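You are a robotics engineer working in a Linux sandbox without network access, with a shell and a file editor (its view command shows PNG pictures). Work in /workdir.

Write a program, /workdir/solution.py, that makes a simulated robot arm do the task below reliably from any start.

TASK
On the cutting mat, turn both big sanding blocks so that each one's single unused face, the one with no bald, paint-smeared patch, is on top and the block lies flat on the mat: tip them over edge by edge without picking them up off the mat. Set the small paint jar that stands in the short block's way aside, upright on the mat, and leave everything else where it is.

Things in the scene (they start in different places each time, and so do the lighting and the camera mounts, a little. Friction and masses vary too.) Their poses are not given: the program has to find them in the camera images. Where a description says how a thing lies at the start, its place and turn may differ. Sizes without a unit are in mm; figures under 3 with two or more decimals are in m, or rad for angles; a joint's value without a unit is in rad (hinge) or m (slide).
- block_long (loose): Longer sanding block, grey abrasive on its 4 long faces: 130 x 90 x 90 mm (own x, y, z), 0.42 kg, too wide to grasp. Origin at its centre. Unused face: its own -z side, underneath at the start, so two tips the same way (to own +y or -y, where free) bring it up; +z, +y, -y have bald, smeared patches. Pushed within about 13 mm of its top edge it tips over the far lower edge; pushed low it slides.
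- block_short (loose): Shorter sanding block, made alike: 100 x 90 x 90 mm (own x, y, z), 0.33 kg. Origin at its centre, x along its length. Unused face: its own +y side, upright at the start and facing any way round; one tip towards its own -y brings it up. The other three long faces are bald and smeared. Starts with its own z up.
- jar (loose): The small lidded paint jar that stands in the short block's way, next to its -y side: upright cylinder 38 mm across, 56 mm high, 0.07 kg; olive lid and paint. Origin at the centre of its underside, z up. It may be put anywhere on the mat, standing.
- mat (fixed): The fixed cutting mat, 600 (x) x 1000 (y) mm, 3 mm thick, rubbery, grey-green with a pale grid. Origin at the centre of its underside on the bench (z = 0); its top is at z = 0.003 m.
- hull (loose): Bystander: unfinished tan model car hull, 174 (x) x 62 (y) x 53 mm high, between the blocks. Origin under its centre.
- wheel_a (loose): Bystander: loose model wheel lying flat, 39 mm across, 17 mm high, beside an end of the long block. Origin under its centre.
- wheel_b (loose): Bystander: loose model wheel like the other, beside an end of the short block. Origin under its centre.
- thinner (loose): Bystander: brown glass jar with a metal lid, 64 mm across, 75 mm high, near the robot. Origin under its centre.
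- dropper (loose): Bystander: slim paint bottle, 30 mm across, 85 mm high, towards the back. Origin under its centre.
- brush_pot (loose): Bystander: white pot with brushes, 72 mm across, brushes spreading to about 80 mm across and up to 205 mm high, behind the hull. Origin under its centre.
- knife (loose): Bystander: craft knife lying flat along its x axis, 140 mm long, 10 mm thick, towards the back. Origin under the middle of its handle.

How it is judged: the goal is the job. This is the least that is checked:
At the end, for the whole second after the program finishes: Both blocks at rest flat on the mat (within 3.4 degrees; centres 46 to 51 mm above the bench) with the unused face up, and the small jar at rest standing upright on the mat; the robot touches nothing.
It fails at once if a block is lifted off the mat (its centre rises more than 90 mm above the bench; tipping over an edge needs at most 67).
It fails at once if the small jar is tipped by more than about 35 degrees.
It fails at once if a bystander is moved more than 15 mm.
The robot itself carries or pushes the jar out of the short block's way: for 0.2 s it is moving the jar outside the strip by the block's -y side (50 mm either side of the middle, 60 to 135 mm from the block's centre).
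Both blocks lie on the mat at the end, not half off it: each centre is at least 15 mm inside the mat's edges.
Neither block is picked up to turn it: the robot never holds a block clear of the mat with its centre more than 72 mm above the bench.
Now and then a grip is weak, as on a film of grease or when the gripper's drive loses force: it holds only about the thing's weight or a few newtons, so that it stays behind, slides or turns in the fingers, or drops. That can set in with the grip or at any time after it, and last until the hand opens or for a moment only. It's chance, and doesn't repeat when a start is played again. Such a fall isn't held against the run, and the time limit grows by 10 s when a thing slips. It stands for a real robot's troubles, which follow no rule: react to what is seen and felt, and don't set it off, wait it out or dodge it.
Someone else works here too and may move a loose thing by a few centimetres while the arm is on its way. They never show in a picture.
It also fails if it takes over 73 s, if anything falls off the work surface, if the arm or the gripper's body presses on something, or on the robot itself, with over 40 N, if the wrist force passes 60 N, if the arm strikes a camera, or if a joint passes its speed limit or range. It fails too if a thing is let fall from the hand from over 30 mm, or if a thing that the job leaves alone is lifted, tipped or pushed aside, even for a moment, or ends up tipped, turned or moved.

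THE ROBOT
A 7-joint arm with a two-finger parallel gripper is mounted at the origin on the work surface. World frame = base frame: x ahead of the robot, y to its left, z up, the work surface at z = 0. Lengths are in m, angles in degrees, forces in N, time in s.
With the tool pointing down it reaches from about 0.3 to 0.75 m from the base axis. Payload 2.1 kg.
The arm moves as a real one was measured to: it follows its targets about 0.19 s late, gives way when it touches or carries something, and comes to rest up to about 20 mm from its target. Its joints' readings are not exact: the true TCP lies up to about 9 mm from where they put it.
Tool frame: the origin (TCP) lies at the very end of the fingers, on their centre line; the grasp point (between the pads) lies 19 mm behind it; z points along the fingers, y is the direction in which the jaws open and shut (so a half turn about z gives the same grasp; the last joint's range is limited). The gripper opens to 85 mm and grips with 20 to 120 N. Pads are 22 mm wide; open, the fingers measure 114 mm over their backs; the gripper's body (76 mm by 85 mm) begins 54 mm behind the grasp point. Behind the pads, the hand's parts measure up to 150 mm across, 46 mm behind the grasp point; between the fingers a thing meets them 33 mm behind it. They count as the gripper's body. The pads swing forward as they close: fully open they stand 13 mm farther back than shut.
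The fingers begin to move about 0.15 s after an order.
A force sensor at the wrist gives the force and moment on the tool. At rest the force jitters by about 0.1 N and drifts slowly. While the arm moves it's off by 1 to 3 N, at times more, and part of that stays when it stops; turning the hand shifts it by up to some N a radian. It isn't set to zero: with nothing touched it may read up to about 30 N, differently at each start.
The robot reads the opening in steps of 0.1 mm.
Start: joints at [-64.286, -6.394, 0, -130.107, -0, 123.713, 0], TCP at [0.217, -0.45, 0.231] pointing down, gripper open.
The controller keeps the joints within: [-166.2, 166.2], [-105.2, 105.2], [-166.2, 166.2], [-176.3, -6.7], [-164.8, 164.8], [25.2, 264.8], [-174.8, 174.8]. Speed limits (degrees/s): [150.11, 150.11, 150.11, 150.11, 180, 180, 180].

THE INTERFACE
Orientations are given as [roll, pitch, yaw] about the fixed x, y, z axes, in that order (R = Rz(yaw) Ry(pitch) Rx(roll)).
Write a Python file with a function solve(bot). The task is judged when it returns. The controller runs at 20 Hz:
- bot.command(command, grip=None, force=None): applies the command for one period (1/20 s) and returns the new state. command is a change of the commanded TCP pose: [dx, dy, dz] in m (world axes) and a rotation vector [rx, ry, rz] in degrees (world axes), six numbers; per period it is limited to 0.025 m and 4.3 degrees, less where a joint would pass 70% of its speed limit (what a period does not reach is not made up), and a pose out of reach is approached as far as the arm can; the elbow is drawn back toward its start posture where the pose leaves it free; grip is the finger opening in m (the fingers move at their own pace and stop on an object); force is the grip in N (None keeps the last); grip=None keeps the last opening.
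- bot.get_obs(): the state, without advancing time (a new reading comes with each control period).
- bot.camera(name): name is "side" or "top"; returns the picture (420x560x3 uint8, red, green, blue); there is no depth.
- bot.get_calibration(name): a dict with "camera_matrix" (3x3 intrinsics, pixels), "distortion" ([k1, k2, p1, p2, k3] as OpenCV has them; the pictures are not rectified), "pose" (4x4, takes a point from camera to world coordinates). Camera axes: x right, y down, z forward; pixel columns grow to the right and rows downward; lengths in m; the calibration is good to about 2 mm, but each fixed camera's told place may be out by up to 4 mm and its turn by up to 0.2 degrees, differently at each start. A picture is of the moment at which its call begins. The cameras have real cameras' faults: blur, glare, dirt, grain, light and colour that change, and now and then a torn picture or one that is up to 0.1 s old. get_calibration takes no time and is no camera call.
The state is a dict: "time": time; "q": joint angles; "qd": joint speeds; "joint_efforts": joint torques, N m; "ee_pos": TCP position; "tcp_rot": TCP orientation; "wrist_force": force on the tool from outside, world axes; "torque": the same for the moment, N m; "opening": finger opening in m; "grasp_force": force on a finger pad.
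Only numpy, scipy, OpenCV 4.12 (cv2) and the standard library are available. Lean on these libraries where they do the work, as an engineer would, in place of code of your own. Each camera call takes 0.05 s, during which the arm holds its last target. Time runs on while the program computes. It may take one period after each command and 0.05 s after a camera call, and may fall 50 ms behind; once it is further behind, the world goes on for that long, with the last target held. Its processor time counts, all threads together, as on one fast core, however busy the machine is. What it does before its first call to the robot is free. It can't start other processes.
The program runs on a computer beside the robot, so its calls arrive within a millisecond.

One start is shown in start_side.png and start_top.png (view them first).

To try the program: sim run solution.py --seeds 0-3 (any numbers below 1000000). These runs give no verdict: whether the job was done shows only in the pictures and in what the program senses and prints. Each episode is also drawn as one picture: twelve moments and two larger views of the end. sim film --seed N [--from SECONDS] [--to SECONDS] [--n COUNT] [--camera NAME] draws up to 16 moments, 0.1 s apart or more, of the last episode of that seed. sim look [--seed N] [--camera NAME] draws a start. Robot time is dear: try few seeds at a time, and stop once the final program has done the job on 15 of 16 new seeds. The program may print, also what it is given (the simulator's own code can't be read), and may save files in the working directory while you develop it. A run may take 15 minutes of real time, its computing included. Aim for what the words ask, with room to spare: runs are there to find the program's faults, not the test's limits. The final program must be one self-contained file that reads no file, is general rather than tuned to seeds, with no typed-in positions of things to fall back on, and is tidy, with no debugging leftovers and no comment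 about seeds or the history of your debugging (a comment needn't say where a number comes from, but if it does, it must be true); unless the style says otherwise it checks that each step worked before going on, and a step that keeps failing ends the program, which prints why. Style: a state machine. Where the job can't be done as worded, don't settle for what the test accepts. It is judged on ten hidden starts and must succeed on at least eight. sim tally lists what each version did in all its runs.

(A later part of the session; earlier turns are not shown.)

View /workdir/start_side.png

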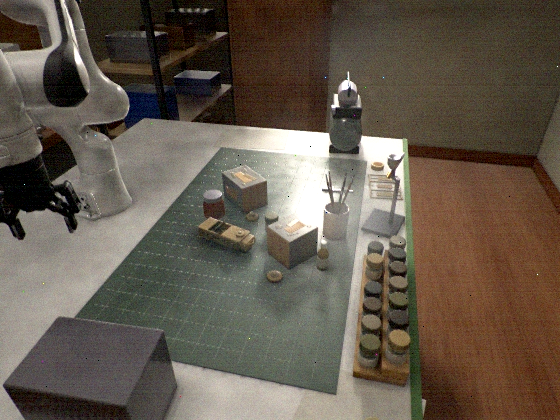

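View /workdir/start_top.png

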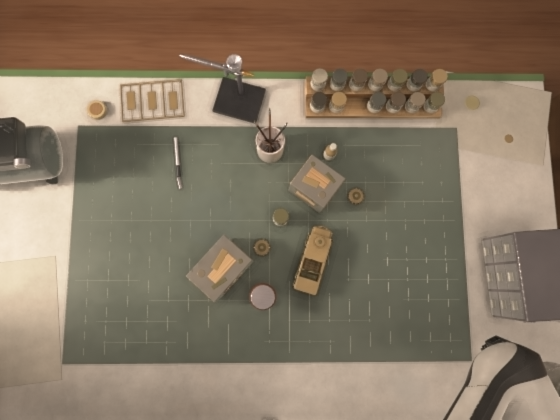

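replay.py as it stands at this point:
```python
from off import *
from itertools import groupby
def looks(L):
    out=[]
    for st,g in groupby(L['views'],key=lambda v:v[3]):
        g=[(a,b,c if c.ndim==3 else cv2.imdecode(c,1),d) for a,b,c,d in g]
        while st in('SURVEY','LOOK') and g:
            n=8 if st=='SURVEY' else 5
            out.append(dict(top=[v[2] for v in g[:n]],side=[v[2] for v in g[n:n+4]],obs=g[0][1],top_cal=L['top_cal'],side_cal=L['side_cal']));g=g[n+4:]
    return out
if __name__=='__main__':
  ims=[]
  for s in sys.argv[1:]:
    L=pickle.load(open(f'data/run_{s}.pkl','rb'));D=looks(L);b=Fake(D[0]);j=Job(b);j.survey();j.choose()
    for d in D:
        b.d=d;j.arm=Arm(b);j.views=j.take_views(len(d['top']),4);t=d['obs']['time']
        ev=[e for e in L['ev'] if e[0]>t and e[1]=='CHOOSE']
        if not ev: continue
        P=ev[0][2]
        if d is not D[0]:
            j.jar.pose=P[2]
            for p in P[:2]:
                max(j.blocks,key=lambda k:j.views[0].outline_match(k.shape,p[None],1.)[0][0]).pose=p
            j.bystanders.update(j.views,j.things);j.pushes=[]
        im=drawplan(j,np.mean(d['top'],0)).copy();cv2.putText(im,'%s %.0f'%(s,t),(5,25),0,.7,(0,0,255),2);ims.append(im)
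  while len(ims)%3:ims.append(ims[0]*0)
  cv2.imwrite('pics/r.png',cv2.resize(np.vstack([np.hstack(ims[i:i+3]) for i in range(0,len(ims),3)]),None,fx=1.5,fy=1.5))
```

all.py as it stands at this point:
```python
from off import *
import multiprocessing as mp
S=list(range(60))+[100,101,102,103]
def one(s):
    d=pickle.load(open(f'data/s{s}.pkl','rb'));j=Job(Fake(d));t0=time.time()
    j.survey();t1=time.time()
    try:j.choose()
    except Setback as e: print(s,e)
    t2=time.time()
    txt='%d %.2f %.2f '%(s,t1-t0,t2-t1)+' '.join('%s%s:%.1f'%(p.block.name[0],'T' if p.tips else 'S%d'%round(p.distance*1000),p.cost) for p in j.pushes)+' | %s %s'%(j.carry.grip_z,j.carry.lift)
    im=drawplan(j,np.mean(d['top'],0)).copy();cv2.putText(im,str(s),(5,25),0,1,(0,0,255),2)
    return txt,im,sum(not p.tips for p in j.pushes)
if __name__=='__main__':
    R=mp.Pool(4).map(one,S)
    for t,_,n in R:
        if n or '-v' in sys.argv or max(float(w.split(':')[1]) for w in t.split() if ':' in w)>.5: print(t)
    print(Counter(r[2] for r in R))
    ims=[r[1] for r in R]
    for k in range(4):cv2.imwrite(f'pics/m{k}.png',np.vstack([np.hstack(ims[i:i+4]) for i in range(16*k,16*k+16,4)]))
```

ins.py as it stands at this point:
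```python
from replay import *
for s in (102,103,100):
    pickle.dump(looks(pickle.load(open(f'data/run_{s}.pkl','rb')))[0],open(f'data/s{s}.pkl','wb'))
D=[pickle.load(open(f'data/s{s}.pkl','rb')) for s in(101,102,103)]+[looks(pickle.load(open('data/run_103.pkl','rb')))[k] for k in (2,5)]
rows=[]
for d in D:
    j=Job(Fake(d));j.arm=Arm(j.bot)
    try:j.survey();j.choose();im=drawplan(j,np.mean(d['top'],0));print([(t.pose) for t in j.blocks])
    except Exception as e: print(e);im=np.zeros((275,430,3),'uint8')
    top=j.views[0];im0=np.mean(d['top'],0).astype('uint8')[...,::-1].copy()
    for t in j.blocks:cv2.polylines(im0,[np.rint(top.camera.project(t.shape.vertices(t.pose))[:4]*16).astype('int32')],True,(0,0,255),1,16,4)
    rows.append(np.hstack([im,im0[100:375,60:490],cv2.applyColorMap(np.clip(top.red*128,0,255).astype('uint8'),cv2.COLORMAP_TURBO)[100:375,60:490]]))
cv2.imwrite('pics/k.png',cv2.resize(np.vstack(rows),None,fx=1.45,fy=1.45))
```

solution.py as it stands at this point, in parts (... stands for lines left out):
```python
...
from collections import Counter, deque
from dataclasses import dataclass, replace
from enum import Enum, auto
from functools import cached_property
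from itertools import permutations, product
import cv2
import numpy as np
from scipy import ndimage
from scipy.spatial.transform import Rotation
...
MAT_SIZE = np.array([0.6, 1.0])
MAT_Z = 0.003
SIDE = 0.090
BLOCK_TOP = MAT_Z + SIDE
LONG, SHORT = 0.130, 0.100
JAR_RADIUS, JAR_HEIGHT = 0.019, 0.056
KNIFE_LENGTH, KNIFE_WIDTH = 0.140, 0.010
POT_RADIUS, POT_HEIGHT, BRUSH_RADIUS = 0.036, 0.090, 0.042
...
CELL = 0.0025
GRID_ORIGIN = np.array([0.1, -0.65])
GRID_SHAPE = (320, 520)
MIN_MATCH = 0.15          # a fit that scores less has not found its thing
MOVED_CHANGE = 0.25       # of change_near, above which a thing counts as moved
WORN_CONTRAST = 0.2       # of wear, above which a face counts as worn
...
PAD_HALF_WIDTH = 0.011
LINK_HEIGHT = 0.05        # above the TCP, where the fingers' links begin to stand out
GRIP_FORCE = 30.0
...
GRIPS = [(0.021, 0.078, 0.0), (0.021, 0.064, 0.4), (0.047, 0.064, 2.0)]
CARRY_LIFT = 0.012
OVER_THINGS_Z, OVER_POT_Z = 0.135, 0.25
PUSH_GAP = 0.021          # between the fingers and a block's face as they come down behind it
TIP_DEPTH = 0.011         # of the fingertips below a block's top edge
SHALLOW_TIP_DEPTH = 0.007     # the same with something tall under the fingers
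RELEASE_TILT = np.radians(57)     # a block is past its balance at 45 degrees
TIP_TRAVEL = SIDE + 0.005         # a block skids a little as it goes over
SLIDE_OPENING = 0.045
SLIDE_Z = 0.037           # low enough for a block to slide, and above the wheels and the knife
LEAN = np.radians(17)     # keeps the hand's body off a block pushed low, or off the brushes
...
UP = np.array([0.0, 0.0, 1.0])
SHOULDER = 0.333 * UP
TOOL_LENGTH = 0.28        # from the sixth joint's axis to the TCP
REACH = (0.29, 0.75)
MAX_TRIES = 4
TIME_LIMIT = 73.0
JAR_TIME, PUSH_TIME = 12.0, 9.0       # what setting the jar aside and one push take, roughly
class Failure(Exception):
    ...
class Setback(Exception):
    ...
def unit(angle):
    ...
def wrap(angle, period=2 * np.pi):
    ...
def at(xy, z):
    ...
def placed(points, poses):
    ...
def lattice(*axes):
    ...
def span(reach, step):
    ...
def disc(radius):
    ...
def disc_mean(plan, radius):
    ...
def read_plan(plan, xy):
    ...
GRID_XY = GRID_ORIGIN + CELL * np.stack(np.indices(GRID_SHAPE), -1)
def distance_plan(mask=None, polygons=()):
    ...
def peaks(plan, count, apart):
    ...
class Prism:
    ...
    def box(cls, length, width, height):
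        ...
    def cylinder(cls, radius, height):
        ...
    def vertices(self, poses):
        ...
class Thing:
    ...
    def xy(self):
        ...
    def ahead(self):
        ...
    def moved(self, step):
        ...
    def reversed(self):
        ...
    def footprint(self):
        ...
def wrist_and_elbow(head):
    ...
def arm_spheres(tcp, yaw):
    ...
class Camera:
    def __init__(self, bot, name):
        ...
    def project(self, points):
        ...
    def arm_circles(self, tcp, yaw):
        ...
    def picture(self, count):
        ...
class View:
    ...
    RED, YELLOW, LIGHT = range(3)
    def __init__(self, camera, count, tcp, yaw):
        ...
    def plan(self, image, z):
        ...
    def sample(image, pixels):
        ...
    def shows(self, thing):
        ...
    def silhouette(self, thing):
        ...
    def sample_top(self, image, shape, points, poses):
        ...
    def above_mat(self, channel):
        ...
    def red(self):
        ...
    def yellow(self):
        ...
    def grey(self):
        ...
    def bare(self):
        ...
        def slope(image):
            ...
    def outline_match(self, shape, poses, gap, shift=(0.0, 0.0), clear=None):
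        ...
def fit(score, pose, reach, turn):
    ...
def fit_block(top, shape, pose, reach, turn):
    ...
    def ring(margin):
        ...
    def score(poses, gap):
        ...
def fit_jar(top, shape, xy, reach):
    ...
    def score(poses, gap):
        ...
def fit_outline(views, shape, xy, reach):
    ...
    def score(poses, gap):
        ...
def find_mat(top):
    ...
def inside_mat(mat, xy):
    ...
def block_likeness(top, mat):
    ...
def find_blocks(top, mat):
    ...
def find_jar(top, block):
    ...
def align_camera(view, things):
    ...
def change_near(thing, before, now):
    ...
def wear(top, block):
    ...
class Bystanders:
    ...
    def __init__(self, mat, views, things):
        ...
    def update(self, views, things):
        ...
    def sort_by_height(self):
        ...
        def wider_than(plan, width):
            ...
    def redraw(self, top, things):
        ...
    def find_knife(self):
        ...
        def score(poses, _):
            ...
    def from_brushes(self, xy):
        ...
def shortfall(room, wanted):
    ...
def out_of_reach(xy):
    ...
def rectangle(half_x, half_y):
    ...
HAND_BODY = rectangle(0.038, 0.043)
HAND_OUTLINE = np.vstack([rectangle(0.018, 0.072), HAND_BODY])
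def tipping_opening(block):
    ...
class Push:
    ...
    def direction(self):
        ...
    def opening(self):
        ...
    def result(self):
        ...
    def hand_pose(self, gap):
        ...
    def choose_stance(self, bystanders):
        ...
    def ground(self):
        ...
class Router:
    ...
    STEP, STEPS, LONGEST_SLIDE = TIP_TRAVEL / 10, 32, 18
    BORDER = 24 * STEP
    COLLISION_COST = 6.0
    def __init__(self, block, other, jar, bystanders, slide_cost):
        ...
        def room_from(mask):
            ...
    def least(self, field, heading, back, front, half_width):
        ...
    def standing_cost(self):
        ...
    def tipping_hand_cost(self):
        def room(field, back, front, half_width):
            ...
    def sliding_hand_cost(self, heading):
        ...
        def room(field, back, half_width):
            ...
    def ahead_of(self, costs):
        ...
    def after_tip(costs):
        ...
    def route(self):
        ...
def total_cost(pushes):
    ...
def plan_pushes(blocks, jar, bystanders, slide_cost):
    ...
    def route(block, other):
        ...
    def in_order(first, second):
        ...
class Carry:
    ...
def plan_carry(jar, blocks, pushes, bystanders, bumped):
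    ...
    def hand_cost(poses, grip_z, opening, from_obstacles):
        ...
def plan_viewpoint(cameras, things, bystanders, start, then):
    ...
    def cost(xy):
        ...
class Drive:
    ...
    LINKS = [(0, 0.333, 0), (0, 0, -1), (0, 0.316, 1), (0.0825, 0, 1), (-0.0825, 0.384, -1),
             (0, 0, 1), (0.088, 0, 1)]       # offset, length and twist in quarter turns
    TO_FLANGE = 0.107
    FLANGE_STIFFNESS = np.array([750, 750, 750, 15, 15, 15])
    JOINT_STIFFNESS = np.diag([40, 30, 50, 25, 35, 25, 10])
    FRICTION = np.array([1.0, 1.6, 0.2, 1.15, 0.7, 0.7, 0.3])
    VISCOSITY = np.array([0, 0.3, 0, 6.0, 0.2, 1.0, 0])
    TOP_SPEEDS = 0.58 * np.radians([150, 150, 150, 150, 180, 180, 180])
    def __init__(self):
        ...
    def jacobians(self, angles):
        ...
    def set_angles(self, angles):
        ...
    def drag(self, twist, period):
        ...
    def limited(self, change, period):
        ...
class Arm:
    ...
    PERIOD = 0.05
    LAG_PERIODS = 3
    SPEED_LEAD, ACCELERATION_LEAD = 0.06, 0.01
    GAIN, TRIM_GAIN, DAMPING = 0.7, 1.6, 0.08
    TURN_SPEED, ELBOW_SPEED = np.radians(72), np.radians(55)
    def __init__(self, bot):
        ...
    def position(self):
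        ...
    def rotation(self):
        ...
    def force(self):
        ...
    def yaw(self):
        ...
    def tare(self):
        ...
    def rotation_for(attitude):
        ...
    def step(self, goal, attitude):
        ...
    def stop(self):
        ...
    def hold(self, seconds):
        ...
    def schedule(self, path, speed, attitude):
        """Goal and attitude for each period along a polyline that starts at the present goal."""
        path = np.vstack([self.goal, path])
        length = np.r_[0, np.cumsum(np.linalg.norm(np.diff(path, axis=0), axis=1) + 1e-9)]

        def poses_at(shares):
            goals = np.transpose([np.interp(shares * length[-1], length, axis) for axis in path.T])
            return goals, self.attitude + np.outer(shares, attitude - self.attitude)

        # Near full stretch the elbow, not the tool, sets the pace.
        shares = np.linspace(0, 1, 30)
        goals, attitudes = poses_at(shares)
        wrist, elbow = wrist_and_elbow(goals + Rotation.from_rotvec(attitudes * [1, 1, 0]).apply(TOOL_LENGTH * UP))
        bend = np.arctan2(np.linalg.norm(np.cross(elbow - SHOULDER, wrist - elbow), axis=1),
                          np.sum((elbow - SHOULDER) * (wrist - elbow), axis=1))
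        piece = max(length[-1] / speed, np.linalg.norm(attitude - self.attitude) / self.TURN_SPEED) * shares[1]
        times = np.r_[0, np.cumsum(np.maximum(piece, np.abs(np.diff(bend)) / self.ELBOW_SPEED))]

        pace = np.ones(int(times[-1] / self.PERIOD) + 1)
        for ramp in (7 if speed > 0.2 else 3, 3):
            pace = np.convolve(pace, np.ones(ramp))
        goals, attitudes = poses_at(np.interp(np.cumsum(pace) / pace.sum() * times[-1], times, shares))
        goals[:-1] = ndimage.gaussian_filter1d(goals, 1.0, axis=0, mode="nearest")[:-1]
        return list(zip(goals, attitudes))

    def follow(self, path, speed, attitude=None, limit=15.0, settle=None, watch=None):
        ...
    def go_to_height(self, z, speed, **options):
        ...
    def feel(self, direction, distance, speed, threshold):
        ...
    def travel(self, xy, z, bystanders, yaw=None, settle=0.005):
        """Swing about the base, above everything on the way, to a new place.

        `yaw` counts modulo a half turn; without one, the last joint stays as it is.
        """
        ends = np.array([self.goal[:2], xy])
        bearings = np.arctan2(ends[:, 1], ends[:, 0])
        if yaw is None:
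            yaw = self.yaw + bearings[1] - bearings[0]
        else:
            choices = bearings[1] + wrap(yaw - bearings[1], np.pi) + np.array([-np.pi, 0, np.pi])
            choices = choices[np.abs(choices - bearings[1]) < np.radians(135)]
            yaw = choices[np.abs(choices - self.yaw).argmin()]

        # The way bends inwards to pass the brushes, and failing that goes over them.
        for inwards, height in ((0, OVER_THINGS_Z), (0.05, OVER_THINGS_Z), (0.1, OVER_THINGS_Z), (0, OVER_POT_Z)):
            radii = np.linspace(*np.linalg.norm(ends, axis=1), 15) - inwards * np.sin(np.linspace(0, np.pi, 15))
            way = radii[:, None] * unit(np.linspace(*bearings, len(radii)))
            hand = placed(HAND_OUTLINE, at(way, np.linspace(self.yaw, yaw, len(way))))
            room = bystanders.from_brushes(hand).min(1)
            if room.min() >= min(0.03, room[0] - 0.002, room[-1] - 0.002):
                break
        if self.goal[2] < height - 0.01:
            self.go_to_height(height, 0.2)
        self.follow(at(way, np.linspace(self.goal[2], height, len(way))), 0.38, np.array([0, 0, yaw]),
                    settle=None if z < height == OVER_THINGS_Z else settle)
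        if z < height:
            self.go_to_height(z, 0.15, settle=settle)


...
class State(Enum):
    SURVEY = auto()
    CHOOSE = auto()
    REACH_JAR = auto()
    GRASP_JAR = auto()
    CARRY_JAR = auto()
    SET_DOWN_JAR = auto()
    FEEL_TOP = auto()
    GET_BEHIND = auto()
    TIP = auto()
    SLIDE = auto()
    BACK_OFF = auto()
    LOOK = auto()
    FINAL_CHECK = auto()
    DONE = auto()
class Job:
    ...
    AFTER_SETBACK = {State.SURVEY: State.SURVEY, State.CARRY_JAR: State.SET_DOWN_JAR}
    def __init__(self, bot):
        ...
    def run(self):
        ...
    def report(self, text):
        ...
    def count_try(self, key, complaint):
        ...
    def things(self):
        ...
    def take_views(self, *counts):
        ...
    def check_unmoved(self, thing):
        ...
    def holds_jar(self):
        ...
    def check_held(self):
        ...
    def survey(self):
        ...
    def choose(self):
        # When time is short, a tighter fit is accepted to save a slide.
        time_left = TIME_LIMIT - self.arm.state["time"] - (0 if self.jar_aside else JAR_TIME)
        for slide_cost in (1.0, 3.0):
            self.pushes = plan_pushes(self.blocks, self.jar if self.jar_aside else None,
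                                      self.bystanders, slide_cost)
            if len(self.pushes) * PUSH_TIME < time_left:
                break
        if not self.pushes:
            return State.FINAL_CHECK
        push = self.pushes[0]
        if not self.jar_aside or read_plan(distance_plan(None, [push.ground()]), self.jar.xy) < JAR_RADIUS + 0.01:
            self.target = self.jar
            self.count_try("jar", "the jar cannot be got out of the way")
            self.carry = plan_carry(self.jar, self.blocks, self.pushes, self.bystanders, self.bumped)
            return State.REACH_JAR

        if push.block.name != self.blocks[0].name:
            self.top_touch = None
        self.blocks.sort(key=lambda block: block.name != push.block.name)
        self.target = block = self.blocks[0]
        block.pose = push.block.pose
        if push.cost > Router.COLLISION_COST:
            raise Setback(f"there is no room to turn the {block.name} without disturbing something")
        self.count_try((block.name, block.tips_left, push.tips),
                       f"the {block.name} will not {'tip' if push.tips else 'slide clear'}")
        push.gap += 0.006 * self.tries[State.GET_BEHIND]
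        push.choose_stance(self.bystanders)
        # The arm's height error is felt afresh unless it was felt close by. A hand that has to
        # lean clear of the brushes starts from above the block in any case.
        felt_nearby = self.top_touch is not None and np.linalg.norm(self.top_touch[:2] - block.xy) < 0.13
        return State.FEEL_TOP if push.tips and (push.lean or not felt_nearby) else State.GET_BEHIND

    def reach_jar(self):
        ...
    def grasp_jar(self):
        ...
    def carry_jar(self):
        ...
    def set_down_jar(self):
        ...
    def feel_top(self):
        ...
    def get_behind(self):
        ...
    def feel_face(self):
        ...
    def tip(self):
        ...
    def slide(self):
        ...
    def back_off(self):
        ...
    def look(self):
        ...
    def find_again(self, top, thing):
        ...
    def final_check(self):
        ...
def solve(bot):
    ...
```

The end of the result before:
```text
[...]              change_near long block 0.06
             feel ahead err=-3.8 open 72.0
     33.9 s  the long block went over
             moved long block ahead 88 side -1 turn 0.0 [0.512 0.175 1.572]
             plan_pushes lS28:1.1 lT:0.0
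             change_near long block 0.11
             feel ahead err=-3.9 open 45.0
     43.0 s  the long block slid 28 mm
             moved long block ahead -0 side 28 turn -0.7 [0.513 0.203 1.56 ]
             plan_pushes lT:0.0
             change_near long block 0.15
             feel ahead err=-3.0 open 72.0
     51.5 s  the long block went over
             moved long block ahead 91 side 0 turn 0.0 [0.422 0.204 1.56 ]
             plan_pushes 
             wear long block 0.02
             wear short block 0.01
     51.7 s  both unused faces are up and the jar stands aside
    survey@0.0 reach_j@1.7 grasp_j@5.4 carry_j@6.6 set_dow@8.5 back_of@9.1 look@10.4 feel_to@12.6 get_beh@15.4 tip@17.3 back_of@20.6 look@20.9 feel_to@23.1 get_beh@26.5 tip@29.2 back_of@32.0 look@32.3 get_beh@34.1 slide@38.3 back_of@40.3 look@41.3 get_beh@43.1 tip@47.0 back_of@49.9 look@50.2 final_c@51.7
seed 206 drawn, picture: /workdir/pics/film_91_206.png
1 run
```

```bash
cd /workdir && cat > inj.py <<'E'

_ch=Job.choose;_done=set()
def _c(s):
    if not s.jar_aside and 'j' not in _done:
        _done.add('j');s.jar.pose=s.jar.pose+at(JOFF[0]*unit(s.blocks[0].pose[2])+JOFF[1]*s.blocks[0].ahead,0.);print('   INJECT jar')
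    elif s.jar_aside and 'b' not in _done:
        _done.add('b');b=s.blocks[0];b.pose=b.pose+at(BOFF[0]*unit(b.pose[2])+BOFF[1]*b.ahead,0.);print('   INJECT block')
    return _ch(s)
Job.choose=_c
E
run(){ (cat solution.py devtail.py | sed "s/run_SEED/run_$1/"; echo "JOFF=$2;BOFF=$3"; cat inj.py) > dev_$1.py; sim run dev_$1.py --seeds $1 > data/out_$1.txt 2>&1; rm dev_$1.py; }
run 207 "(0.03,0)" "(0,0.035)" & run 208 "(0,0.025)" "(0,-0.035)" & run 209 "(0.015,0.018)" "(0.035,0)" & wait; cat data/out_20[789].txt
cat > dif.py <<'E'
from replay import *
ims=[]
for s in sys.argv[1:]:
    D=looks(pickle.load(open(f'data/run_{s}.pkl','rb')));a,b=[np.mean(D[i]['top'],0) for i in(0,-1)]
    g=lambda x:np.clip(x.mean(2)*110/np.median(x[130:350,90:450].mean(2)),0,255)
    im=cv2.resize(np.dstack([g(b),g(b),g(a)]).astype('uint8')[90:370,60:510],None,fx=1.4,fy=1.4);cv2.putText(im,s,(5,25),0,.8,(0,255,255),2);ims.append(im)
while len(ims)%3:ims.append(ims[0]*0)
cv2.imwrite('pics/d.png',np.vstack([np.hstack(ims[i:i+3]) for i in range(0,len(ims),3)]))
E
python3 dif.py 40 51 200 201 202 203 204 205 206 207 208 209
```

View /workdir/pics/d.png

```text
seed 207: ran (55.63 s, 2.88 s of it while the program computed)
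  peaks (forces smoothed over 0.04 s; joint_speed as a share of its limit): {'wrist_N': 14.86, 'joint_speed': 0.38}
  printed:
       INJECT jar
             plan_pushes sT:0.0 lT:0.5 lT:0.1
             change_near jar 0.15
      5.0 s  REACH_JAR: the hand met something
      7.4 s  the jar has moved
             moved jar ahead 29 side 11 turn 0.0 [ 0.608 -0.254  0.   ]
             plan_pushes sT:0.0 lT:0.5 lT:0.1
             change_near jar 0.08
             feel down z=20.3 open 37.4
             moved jar ahead 6 side 2 turn 0.0 [ 0.655 -0.168  0.   ]
       INJECT block
             plan_pushes sT:0.0 lT:0.5 lT:0.1
             feel down z=92.1 open 48.0
             change_near short block 0.10
     24.5 s  GET_BEHIND: the hand met something
     26.3 s  the short block has moved
             moved short block ahead -35 side 0 turn 0.6 [ 0.492 -0.24   4.382]
             plan_pushes sT:0.0 lT:0.5 lT:0.1
             change_near short block 0.11
             feel ahead err=5.3 open 48.0
     34.7 s  the short block went over
             moved short block ahead 91 side 1 turn 0.0 [ 0.577 -0.271  4.382]
             plan_pushes lT:0.5 lT:0.1
             feel down z=85.5 open 72.0
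             change_near long block 0.12
             feel ahead err=4.2 open 72.0
     45.9 s  the long block went over
             moved long block ahead 97 side -2 turn 0.0 [ 0.479  0.206 -1.018]
             plan_pushes lT:0.2
             change_near long block 0.16
             feel ahead err=3.5 open 72.0
     54.2 s  the long block went over
             moved long block ahead 92 side -0 turn -0.7 [ 0.558  0.253 -1.03 ]
             plan_pushes 
             wear long block 0.01
             wear short block 0.02
     54.3 s  both unused faces are up and the jar stands aside
    survey@0.0 reach_j@1.7 back_of@5.0 look@5.7 reach_j@7.6 grasp_j@11.2 carry_j@12.4 set_dow@14.1 back_of@14.7 look@16.0 feel_to@19.9 get_beh@22.9 back_of@24.5 look@25.0 get_beh@26.6 tip@29.0 back_of@32.5 look@32.8 feel_to@34.9 get_beh@38.0 tip@40.6 back_of@43.9 look@44.2 get_beh@46.0 tip@49.0 back_of@52.3 look@52.7 final_c@54.3
seed 207 drawn, picture: /workdir/pics/film_93_207.png
1 run
seed 208: ran (58.05 s, 1.85 s of it while the program computed)
  peaks (forces smoothed over 0.04 s; joint_speed as a share of its limit): {'wrist_N': 11.54, 'joint_speed': 0.49}
  printed:
       INJECT jar
             plan_pushes sT:0.0 lT:0.0 lT:0.0
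             change_near jar 0.04
             feel down z=19.1 open 36.5
     13.0 s  the jar has moved
             moved jar ahead -8 side -13 turn 0.0 [0.511 0.222 0.   ]
       INJECT block
             plan_pushes sT:0.0 lT:0.0 lT:0.0
             feel down z=90.9 open 48.0
             change_near short block 0.00
             feel ahead None open 48.0
     25.0 s  the short block did not go over
             moved short block ahead 36 side 0 turn 0.6 [0.331 0.317 4.573]
             plan_pushes sT:0.0 lT:0.0 lT:0.0
             feel down z=91.1 open 48.0
             change_near short block 0.10
             feel ahead err=4.5 open 48.0
     36.7 s  the short block went over
             moved short block ahead 92 side -0 turn -0.7 [0.422 0.304 4.561]
             plan_pushes lT:0.0 lT:0.0
             feel down z=85.6 open 72.0
             change_near long block 0.05
             feel ahead err=4.7 open 72.0
     48.6 s  the long block went over
             moved long block ahead 92 side -0 turn -0.9 [ 0.535 -0.145  3.99 ]
             plan_pushes lT:0.0
             change_near long block 0.04
             feel ahead err=4.0 open 72.0
     56.6 s  the long block went over
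             moved long block ahead 89 side -0 turn 0.0 [ 0.602 -0.204  3.99 ]
             plan_pushes 
             wear long block 0.01
             wear short block 0.01
     56.8 s  both unused faces are up and the jar stands aside
    survey@0.0 reach_j@1.2 grasp_j@6.3 carry_j@7.5 set_dow@8.9 back_of@9.7 look@11.0 feel_to@13.1 get_beh@16.6 tip@18.6 back_of@22.2 look@22.5 feel_to@25.2 get_beh@28.9 tip@30.9 back_of@34.0 look@34.3 feel_to@36.9 get_beh@41.4 tip@43.4 back_of@46.5 look@46.9 get_beh@48.7 tip@51.6 back_of@54.7 look@55.0 final_c@56.8
seed 208 drawn, picture: /workdir/pics/film_94_208.png
1 run
seed 209: ran (44.78 s, 1.62 s of it while the program computed)
  peaks (forces smoothed over 0.04 s; joint_speed as a share of its limit): {'wrist_N': 11.39, 'joint_speed': 0.5}
  printed:
       INJECT jar
             plan_pushes sT:0.0 lT:0.0 lT:0.0
             change_near jar 0.07
             feel down z=19.3 open 37.4
       INJECT block
             plan_pushes sT:0.0 lT:0.0 lT:0.0
             feel down z=90.7 open 48.0
             change_near short block 0.08
             feel ahead err=0.9 open 48.0
     24.4 s  the short block went over
             moved short block ahead 90 side -36 turn -0.6 [ 0.52   0.285 -0.488]
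             plan_pushes lT:0.0 lT:0.0
             feel down z=85.6 open 72.0
             change_near long block 0.09
             feel ahead err=0.2 open 72.0
     35.3 s  the long block went over
             moved long block ahead 91 side 0 turn 0.0 [ 0.524 -0.17   3.847]
             plan_pushes lT:0.0
             change_near long block 0.09
             feel ahead err=0.3 open 72.0
     43.3 s  the long block went over
             moved long block ahead 90 side 1 turn 0.0 [ 0.581 -0.239  3.847]
             plan_pushes 
             wear long block 0.01
             wear short block 0.01
     43.5 s  both unused faces are up and the jar stands aside
    survey@0.0 reach_j@1.4 grasp_j@6.5 carry_j@7.7 set_dow@9.5 back_of@10.3 look@11.6 feel_to@13.2 get_beh@17.2 tip@19.2 back_of@22.2 look@22.5 feel_to@24.5 get_beh@28.5 tip@30.4 back_of@33.4 look@33.8 get_beh@35.5 tip@38.4 back_of@41.4 look@41.7 final_c@43.5
seed 209 drawn, picture: /workdir/pics/film_95_209.png
1 run
```

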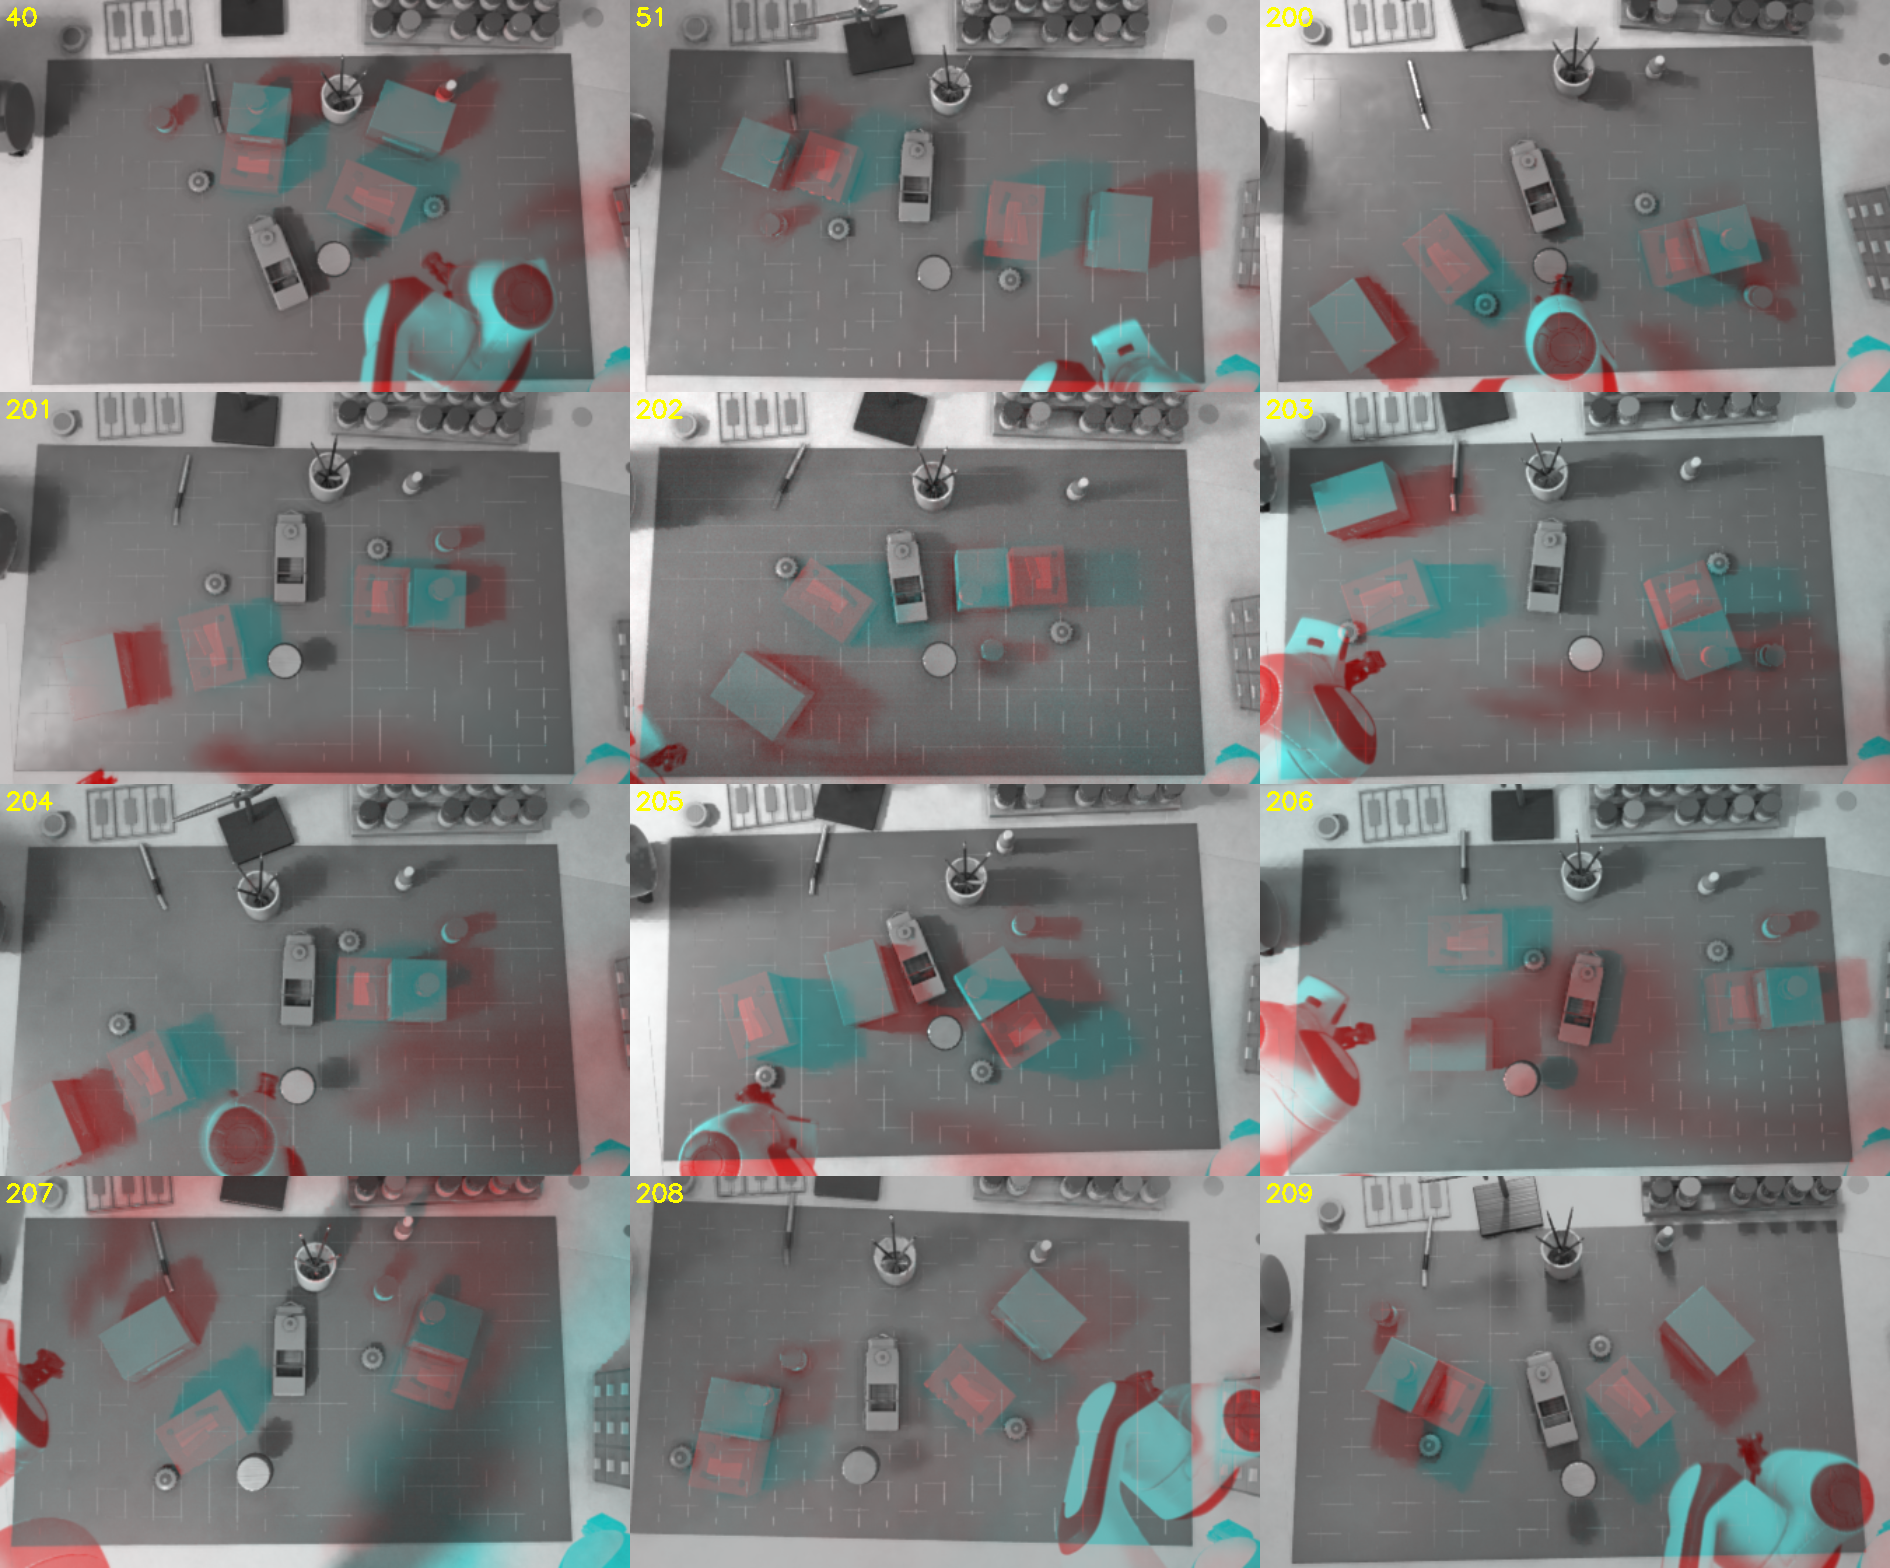

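```bash
cd /workdir && python3 -m pyflakes solution.py 2>&1 | head; awk 'length>110{print FILENAME": "FNR": "length}' solution.py; grep -n -i "seed\|debug\|todo" solution.py; for n in $(grep -oE "^[A-Z_]+\b|def [a-z_]+" solution.py | sed 's/def //' | sort -u); do c=$(grep -cw $n solution.py); [ $c -lt 2 ] && echo unused? $n; done; sed -n '/^def fit(/,/^def fit_jar/p;/^class Bystanders/,/^def shortfall/p;/^class Router/,/def least/p' solution.py; sed -n 18,68p solution.py
```

```text
solution.py: 521: 114
solution.py: 547: 115
solution.py: 548: 114
solution.py: 999: 115
solution.py: 1002: 111
solution.py: 1062: 114
solution.py: 1063: 112
solution.py: 1179: 114
unused? back_off
unused? carry_jar
unused? choose
unused? feel_top
unused? final_check
unused? get_behind
unused? grasp_jar
unused? reach_jar
unused? set_down_jar
unused? survey
def fit(score, pose, reach, turn):
    """The pose near `pose` with the highest score(poses, gap), coarse to fine, and that score."""
    stages = [(reach, 0.005, turn, 0.12, 2.0), (0.005, 0.0025, 0.1, 0.035, 1.3),
              (0.002, 0.0007, 0.024, 0.012, 1.0)]
    best = pose[None]
    for stage_reach, step, stage_turn, turn_step, gap in stages:
        moves = span(stage_reach, step)
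        poses = np.vstack(best[:, None] + lattice(moves, moves, span(stage_turn if turn else 0, turn_step)))
        scores = score(poses, gap)
        best = poses[np.argsort(-scores)[:3]]
    return best[0], float(scores.max())


def fit_block(top, shape, pose, reach, turn):
    """Fit a block by its edges, the grey rim of its top face and the mat around it."""
    def ring(margin):
        corners = shape.corners + margin * np.sign(shape.corners)
        return np.linspace(corners, np.roll(corners, 1, axis=0), 5, endpoint=False).reshape(-1, 2)

    def score(poses, gap):
        rim = top.sample_top(top.grey, shape, ring(-0.006), poses).mean(1)
        # The block itself hides a point beside it at one of the two levels at most.
        around = np.minimum(*(top.sample_top(top.grey, level, ring(0.005), poses)
                              for level in (shape, replace(shape, height=0.0))))
        return top.outline_match(shape, poses, gap)[0] * rim * (1 - 0.5 * around.mean(1))
    return fit(score, pose, reach, turn)


def fit_jar(top, shape, xy, reach):
class Bystanders:
    """Plan views of what must be left alone, and the place of the brush pot, which is tallest."""

    def __init__(self, mat, views, things):
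        self.mat = mat
        self.solid = np.zeros(GRID_SHAPE, bool)      # all but the knife
        self.pale_tops = np.zeros(GRID_SHAPE, bool)  # of the thinner and the pot
        self.at_back = GRID_XY[..., 0] > mat[0] + MAT_SIZE[0] / 6
        # How knife-like each place is. Part of the knife may lie unseen beyond the mat's border.
        self.border = inside_mat(mat, GRID_XY) < 0.025
        self.slim = np.float32(0.2) * self.border
        self.redraw(views[0], things)
        # The thinner has much the same outline as the pot, but stands nearer the robot.
        shape = Prism.cylinder(POT_RADIUS, POT_HEIGHT)
        places = peaks(disc_mean(self.pale_tops, 0.03), 3, 0.08)
        fits = [fit_outline(views, shape, xy, 0.03) for xy in places]
        pose, _ = max(fits, key=lambda found: found[1] + 0.5 * np.linalg.norm(found[0]))
        self.pot = Thing("brush pot", shape, pose)
        self.sort_by_height()

    def update(self, views, things):
        self.redraw(views[0], things)
        if views[0].shows(self.pot):
            clear = [view for view in views if view.shows(self.pot)]
            self.pot.pose, _ = fit_outline(clear, self.pot.shape, self.pot.xy, 0.045)
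        self.sort_by_height()

    def sort_by_height(self):
        """Derive the plan views that planning uses: all, bulky, tall and dropper."""
        def wider_than(plan, width):
            return cv2.morphologyEx(plan.astype(np.uint8), cv2.MORPH_OPEN, disc(width / 2))
        knife, pot = (distance_plan(None, [thing.footprint()]) < 0.003 for thing in (self.find_knife(), self.pot))
        self.all = self.solid | knife | pot
        # Any small thing at the back may be the dropper, whose cap is nearly level with a block's top.
        small = wider_than(self.all, 0.02) > cv2.dilate(wider_than(self.all, 0.05), disc(0.011))
        self.dropper = small & self.at_back
        self.tall = self.dropper | pot | (wider_than(self.pale_tops, 0.035) > 0)
        self.bulky = self.tall | (wider_than(self.all, 0.054) > 0)      # all but the wheels and the knife

    def redraw(self, top, things):
        """Redraw the places that neither the arm nor one of the things hides."""
        by_arm = cv2.dilate(1 - top.clear, np.ones((21, 21), np.uint8))
        hidden = np.max([top.silhouette(thing) for thing in things] + [by_arm], axis=0)
        shown = 1 - cv2.dilate(hidden, np.ones((7, 7), np.uint8))
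        mat = Thing("mat", Prism.box(*(MAT_SIZE - 0.02), 0.0), at(self.mat, 0.0))
        searched = shown * top.silhouette(mat)
        seen = top.plan(searched, MAT_Z) > 0.5

        # Grain and halos make blobs that are thin, and smears on the lens blobs that are faint.
        red = cv2.blur(top.red, (3, 3))
        marked = (red > 0.5) & (searched > 0) & ~top.bare
        labels, count = ndimage.label(ndimage.binary_opening(marked, iterations=2))
        strong = np.bincount(labels[red > 0.7], minlength=count + 1)
        solid = ((strong >= 8)[labels] & (labels > 0)).astype(np.float32)
        self.solid = np.where(seen, top.plan(solid, MAT_Z) > 0.5, self.solid)

        # The knife shows as a ridge that is wider than the mat's grid lines.
        levels = np.clip(np.dstack([15 * top.colour[..., View.LIGHT], 15 * top.red + 50]), 0, 255).astype(np.uint8)
        ridge = sum(cv2.absdiff(level, cv2.medianBlur(level, 13)) / np.float32(15) for level in cv2.split(levels))
        ridge = np.clip(cv2.morphologyEx(ridge, cv2.MORPH_OPEN, np.ones((3, 3), np.uint8)), 0, 1)
        wide = cv2.morphologyEx(self.solid.astype(np.uint8), cv2.MORPH_OPEN, disc(0.0125))
        ridge = top.plan(ridge, MAT_Z) * (1 - cv2.dilate(wide, disc(0.015)))
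        self.slim = np.where(seen & ~self.border, ridge, self.slim)

        # The tan things (hull and wheels) and the slim knife are all well below a block's top.
        level = BLOCK_TOP - 0.01
        grey = (top.plan(solid * top.grey, level) > 0.6).astype(np.uint8)
        tall = cv2.dilate(cv2.morphologyEx(grey, cv2.MORPH_OPEN, disc(0.0075)), disc(0.004)) > 0
        self.pale_tops = np.where(top.plan(shown, level) > 0.5, tall, self.pale_tops)

    def find_knife(self):
        shape = Prism.box(KNIFE_LENGTH, KNIFE_WIDTH, KNIFE_WIDTH)
        axis, aside = lattice(span(KNIFE_LENGTH / 2, 0.01), [0.0]), np.array([0, 0.0125])
        slim = cv2.blur(self.slim, (3, 3))

        def score(poses, _):
            middle, left, right = (read_plan(slim, placed(axis + k * aside, poses)) for k in (0, 1, -1))
            return (middle - 0.5 * np.maximum(left, right)).mean(1)
        lines = disc_mean(slim - cv2.medianBlur(np.uint8(100 * slim), 15) / 100, 0.03)
        fits = [fit(score, at(xy, 0.0), 0.03, np.pi / 2) for xy in peaks(lines * self.at_back, 3, 0.05)]
        return Thing("knife", shape, max(fits, key=lambda found: found[1])[0])

    def from_brushes(self, xy):
        return np.linalg.norm(xy - self.pot.xy, axis=-1) - BRUSH_RADIUS


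# ---------------------------------------------------------------------------------- planning

def shortfall(room, wanted):
class Router:
    """Finds the pushes that turn a block with the most room, sliding it only where it must.

    The block never swivels, so its places form a square grid in its own frame. Costs are arrays
    over that grid, and the route is found by dynamic programming backwards from the last tip.
    """
    STEP, STEPS, LONGEST_SLIDE = TIP_TRAVEL / 10, 32, 18
    BORDER = 24 * STEP
    COLLISION_COST = 6.0

    def __init__(self, block, other, jar, bystanders, slide_cost):
        self.block, self.slide_cost = block, slide_cost
        axis = span(self.STEP * self.STEPS + self.BORDER, self.STEP / 2)
        points = placed(lattice(axis, axis), block.pose).reshape(len(axis), len(axis), 2)

        def room_from(mask):
            return read_plan(distance_plan(mask, [other.footprint()]), points)
        self.from_all, self.from_tall = room_from(bystanders.all), room_from(bystanders.tall)
        self.from_bulky, self.from_dropper = room_from(bystanders.bulky), room_from(bystanders.dropper)
        self.from_brushes = bystanders.from_brushes(points)
        self.from_jar = np.linalg.norm(points - (jar.xy if jar else np.inf), axis=-1) - JAR_RADIUS
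        self.on_mat = inside_mat(bystanders.mat, points)
        self.reach = -out_of_reach(points)

    def least(self, field, heading, back, front, half_width):

cv2.setNumThreads(1)

# Sizes of the things.
MAT_SIZE = np.array([0.6, 1.0])
MAT_Z = 0.003
SIDE = 0.090
BLOCK_TOP = MAT_Z + SIDE
LONG, SHORT = 0.130, 0.100
JAR_RADIUS, JAR_HEIGHT = 0.019, 0.056
KNIFE_LENGTH, KNIFE_WIDTH = 0.140, 0.010
POT_RADIUS, POT_HEIGHT, BRUSH_RADIUS = 0.036, 0.090, 0.042

# The plan view: a grid over the arm's workspace, indexed [x, y].
CELL = 0.0025
GRID_ORIGIN = np.array([0.1, -0.65])
GRID_SHAPE = (320, 520)

MIN_MATCH = 0.15          # a fit that scores less has not found its thing
MOVED_CHANGE = 0.25       # of change_near, above which a thing counts as moved
WORN_CONTRAST = 0.2       # of wear, above which a face counts as worn

# The hand, and how it is used.
PAD_HALF_WIDTH = 0.011
LINK_HEIGHT = 0.05        # above the TCP, where the fingers' links begin to stand out
GRIP_FORCE = 30.0
# Ways to hold the jar: fingertip height, opening, and a cost. A low grip is preferred, as its
# closing fingers slide the jar to the middle where higher ones would tilt it. The grip by the
# lid keeps the fingers' wide links above the blocks.
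GRIPS = [(0.021, 0.078, 0.0), (0.021, 0.064, 0.4), (0.047, 0.064, 2.0)]
CARRY_LIFT = 0.012
OVER_THINGS_Z, OVER_POT_Z = 0.135, 0.25
PUSH_GAP = 0.021          # between the fingers and a block's face as they come down behind it
TIP_DEPTH = 0.011         # of the fingertips below a block's top edge
SHALLOW_TIP_DEPTH = 0.007     # the same with something tall under the fingers
RELEASE_TILT = np.radians(57)     # a block is past its balance at 45 degrees
TIP_TRAVEL = SIDE + 0.005         # a block skids a little as it goes over
SLIDE_OPENING = 0.045
SLIDE_Z = 0.037           # low enough for a block to slide, and above the wheels and the knife
LEAN = np.radians(17)     # keeps the hand's body off a block pushed low, or off the brushes

# The arm.
UP = np.array([0.0, 0.0, 1.0])
SHOULDER = 0.333 * UP
TOOL_LENGTH = 0.28        # from the sixth joint's axis to the TCP
REACH = (0.29, 0.75)

MAX_TRIES = 4
TIME_LIMIT = 73.0
JAR_TIME, PUSH_TIME = 12.0, 9.0       # what setting the jar aside and one push take, roughly
```

```bash
cd /workdir && python3 - <<'E'
exec(open('ed.py').read())
rep('''        knife, pot = (distance_plan(None, [thing.footprint()]) < 0.003 for thing in (self.find_knife(), self.pot))
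''','''        knife, pot = (distance_plan(None, [thing.footprint()]) < 0.003
                      for thing in (self.find_knife(), self.pot))
''')
between("        levels = np.clip(np.dstack","        ridge = np.clip(cv2.morph",'''        channels = 15 * top.colour[..., View.LIGHT], 15 * top.red + 50
        levels = [np.clip(channel, 0, 255).astype(np.uint8) for channel in channels]
        ridge = sum(cv2.absdiff(level, cv2.medianBlur(level, 13)) / np.float32(15) for level in levels)
''')
rep("The block never swivels, so its places form a square grid in its own frame. Costs are arrays\n    over that grid, and the route is found by dynamic programming backwards from the last tip.","Pushes are square to the block, so its places form a grid in its own frame. Costs are arrays\n    over that grid, and the route is found by dynamic programming backwards from the last tip.")
rep('''        wrist, elbow = wrist_and_elbow(goals + Rotation.from_rotvec(attitudes * [1, 1, 0]).apply(TOOL_LENGTH * UP))
''','''        heads = goals + Rotation.from_rotvec(attitudes * [1, 1, 0]).apply(TOOL_LENGTH * UP)
        wrist, elbow = wrist_and_elbow(heads)
''')
rep('''        piece = max(length[-1] / speed, np.linalg.norm(attitude - self.attitude) / self.TURN_SPEED) * shares[1]
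''','''        turn = np.linalg.norm(attitude - self.attitude)
        piece = max(length[-1] / speed, turn / self.TURN_SPEED) * shares[1]
''')
rep('''        for inwards, height in ((0, OVER_THINGS_Z), (0.05, OVER_THINGS_Z), (0.1, OVER_THINGS_Z), (0, OVER_POT_Z)):
            radii = np.linspace(*np.linalg.norm(ends, axis=1), 15) - inwards * np.sin(np.linspace(0, np.pi, 15))
''','''        bow = np.sin(np.linspace(0, np.pi, 15))
        for inwards, height in [(bend, OVER_THINGS_Z) for bend in (0, 0.05, 0.1)] + [(0, OVER_POT_Z)]:
            radii = np.linspace(*np.linalg.norm(ends, axis=1), len(bow)) - inwards * bow
''')
rep('''        if not self.jar_aside or read_plan(distance_plan(None, [push.ground()]), self.jar.xy) < JAR_RADIUS + 0.01:
''','''        jar_room = read_plan(distance_plan(None, [push.ground()]), self.jar.xy) - JAR_RADIUS
        if not self.jar_aside or jar_room < 0.01:
''')
save()
E
python3 all.py | tail -1; md5sum solution.py
cat > fin.sh <<'E'
echo "$@" | tr ' ' '\n' | xargs -P4 -I{} sh -c 'sim run solution.py --seeds {} > data/fin_{}.txt 2>&1'; for s in "$@"; do cat data/fin_$s.txt; done
E
bash fin.sh 300 301 302 303
```

```text
Counter({0: 46, 1: 14, 2: 4})
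c92c187cc416176d04651c64b912080a  solution.py
seed 300: ran (43.88 s, 1.38 s of it while the program computed)
  peaks (forces smoothed over 0.04 s; joint_speed as a share of its limit): {'wrist_N': 9.51, 'joint_speed': 0.37}
  printed:
     23.5 s  the short block went over
     33.9 s  the long block went over
     42.4 s  the long block went over
     42.6 s  both unused faces are up and the jar stands aside
seed 300 drawn, picture: /workdir/pics/film_96_300.png
1 run
seed 301: ran (43.85 s, 1.45 s of it while the program computed)
  peaks (forces smoothed over 0.04 s; joint_speed as a share of its limit): {'wrist_N': 10.47, 'joint_speed': 0.44}
  printed:
     23.5 s  the short block went over
     34.2 s  the long block went over
     42.4 s  the long block went over
     42.5 s  both unused faces are up and the jar stands aside
seed 301 drawn, picture: /workdir/pics/film_98_301.png
1 run
seed 302: ran (43.21 s, 1.06 s of it while the program computed)
  peaks (forces smoothed over 0.04 s; joint_speed as a share of its limit): {'wrist_N': 8.53, 'joint_speed': 0.58}
  printed:
     22.8 s  the short block went over
     33.7 s  the long block went over
     41.8 s  the long block went over
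     41.9 s  both unused faces are up and the jar stands aside
seed 302 drawn, picture: /workdir/pics/film_97_302.png
1 run
seed 303: ran (46.14 s, 1.44 s of it while the program computed)
  peaks (forces smoothed over 0.04 s; joint_speed as a share of its limit): {'wrist_N': 7.73, 'joint_speed': 0.4}
  printed:
     24.6 s  the short block went over
     36.3 s  the long block went over
     44.6 s  the long block went over
     44.8 s  both unused faces are up and the jar stands aside
seed 303 drawn, picture: /workdir/pics/film_99_303.png
1 run
```

View /workdir/pics/film_96_300.png

```bash
cd /workdir && bash fin.sh 304 305 306 307; python3 -c "import cv2;print(cv2.imread('pics/film_96_300.png').shape)"
```

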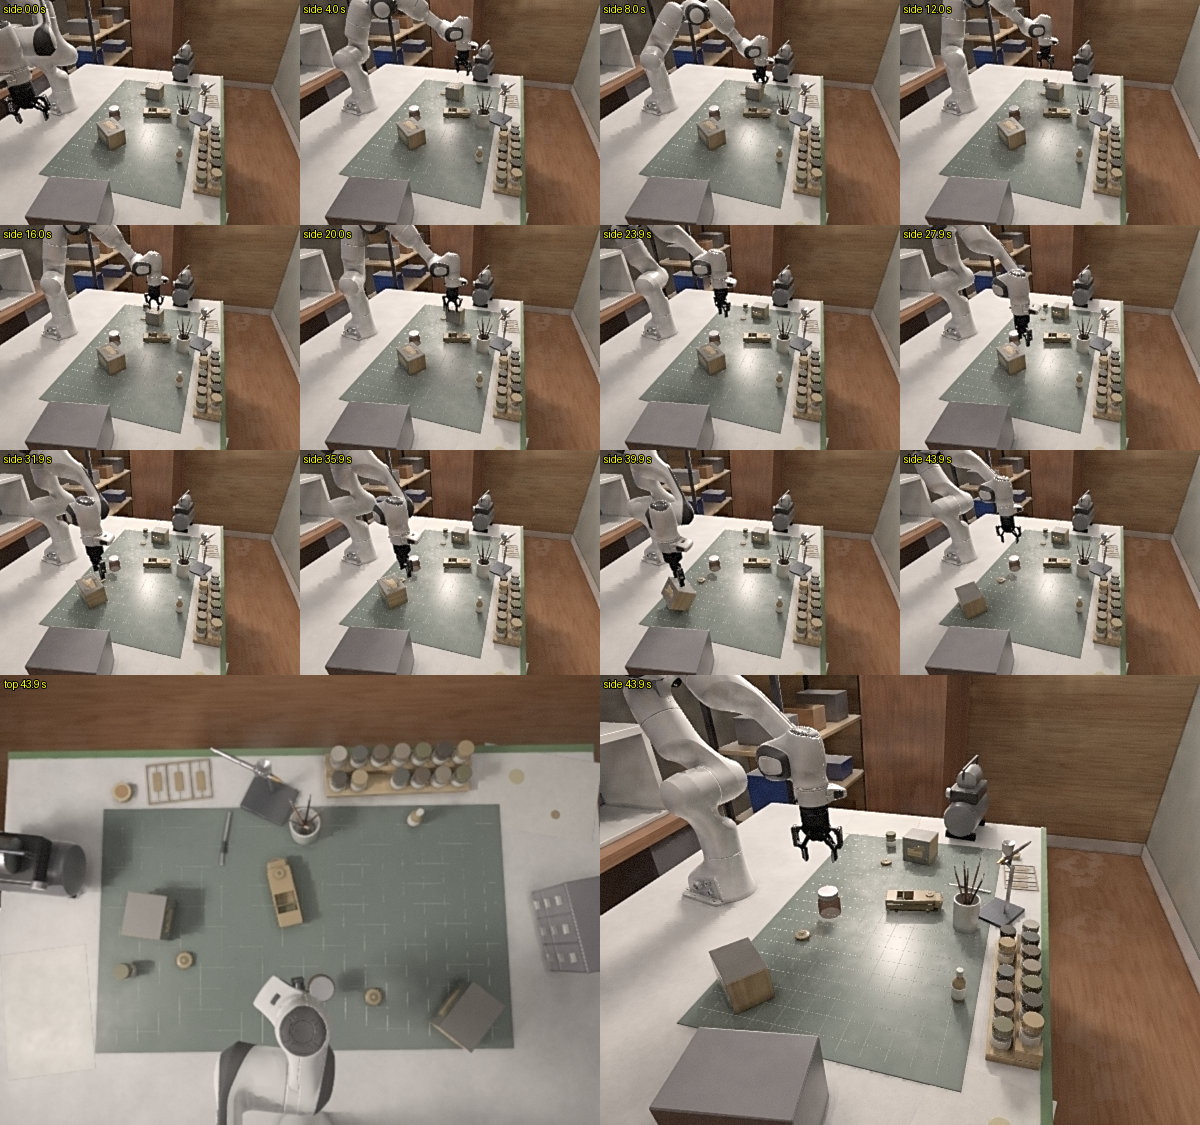

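```text
seed 304: ran (52.09 s, 1.54 s of it while the program computed)
  peaks (forces smoothed over 0.04 s; joint_speed as a share of its limit): {'wrist_N': 15.79, 'joint_speed': 0.58}
  printed:
     24.0 s  the short block went over
     33.8 s  the long block went over
     43.0 s  the long block slid 45 mm
     50.6 s  the long block went over
     50.8 s  both unused faces are up and the jar stands aside
seed 304 drawn, picture: /workdir/pics/film_102_304.png
1 run
seed 305: ran (64.54 s, 1.84 s of it while the program computed)
  peaks (forces smoothed over 0.04 s; joint_speed as a share of its limit): {'wrist_N': 9.75, 'joint_speed': 0.44}
  printed:
     23.4 s  the short block went over
     33.3 s  the long block slid 69 mm
     43.8 s  the long block went over
     54.8 s  the long block slid 38 mm
     63.1 s  the long block went over
     63.2 s  both unused faces are up and the jar stands aside
seed 305 drawn, picture: /workdir/pics/film_101_305.png
1 run
seed 306: ran (42.17 s, 1.32 s of it while the program computed)
  peaks (forces smoothed over 0.04 s; joint_speed as a share of its limit): {'wrist_N': 8.21, 'joint_speed': 0.37}
  printed:
     22.7 s  the short block went over
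     32.9 s  the long block went over
     40.7 s  the long block went over
     40.9 s  both unused faces are up and the jar stands aside
seed 306 drawn, picture: /workdir/pics/film_100_306.png
1 run
seed 307: ran (41.24 s, 1.14 s of it while the program computed)
  peaks (forces smoothed over 0.04 s; joint_speed as a share of its limit): {'wrist_N': 11.16, 'joint_speed': 0.58}
  printed:
     21.9 s  the short block went over
     32.3 s  the long block went over
     39.8 s  the long block went over
     39.9 s  both unused faces are up and the jar stands aside
seed 307 drawn, picture: /workdir/pics/film_103_307.png
1 run
(1125, 1200, 3)
```

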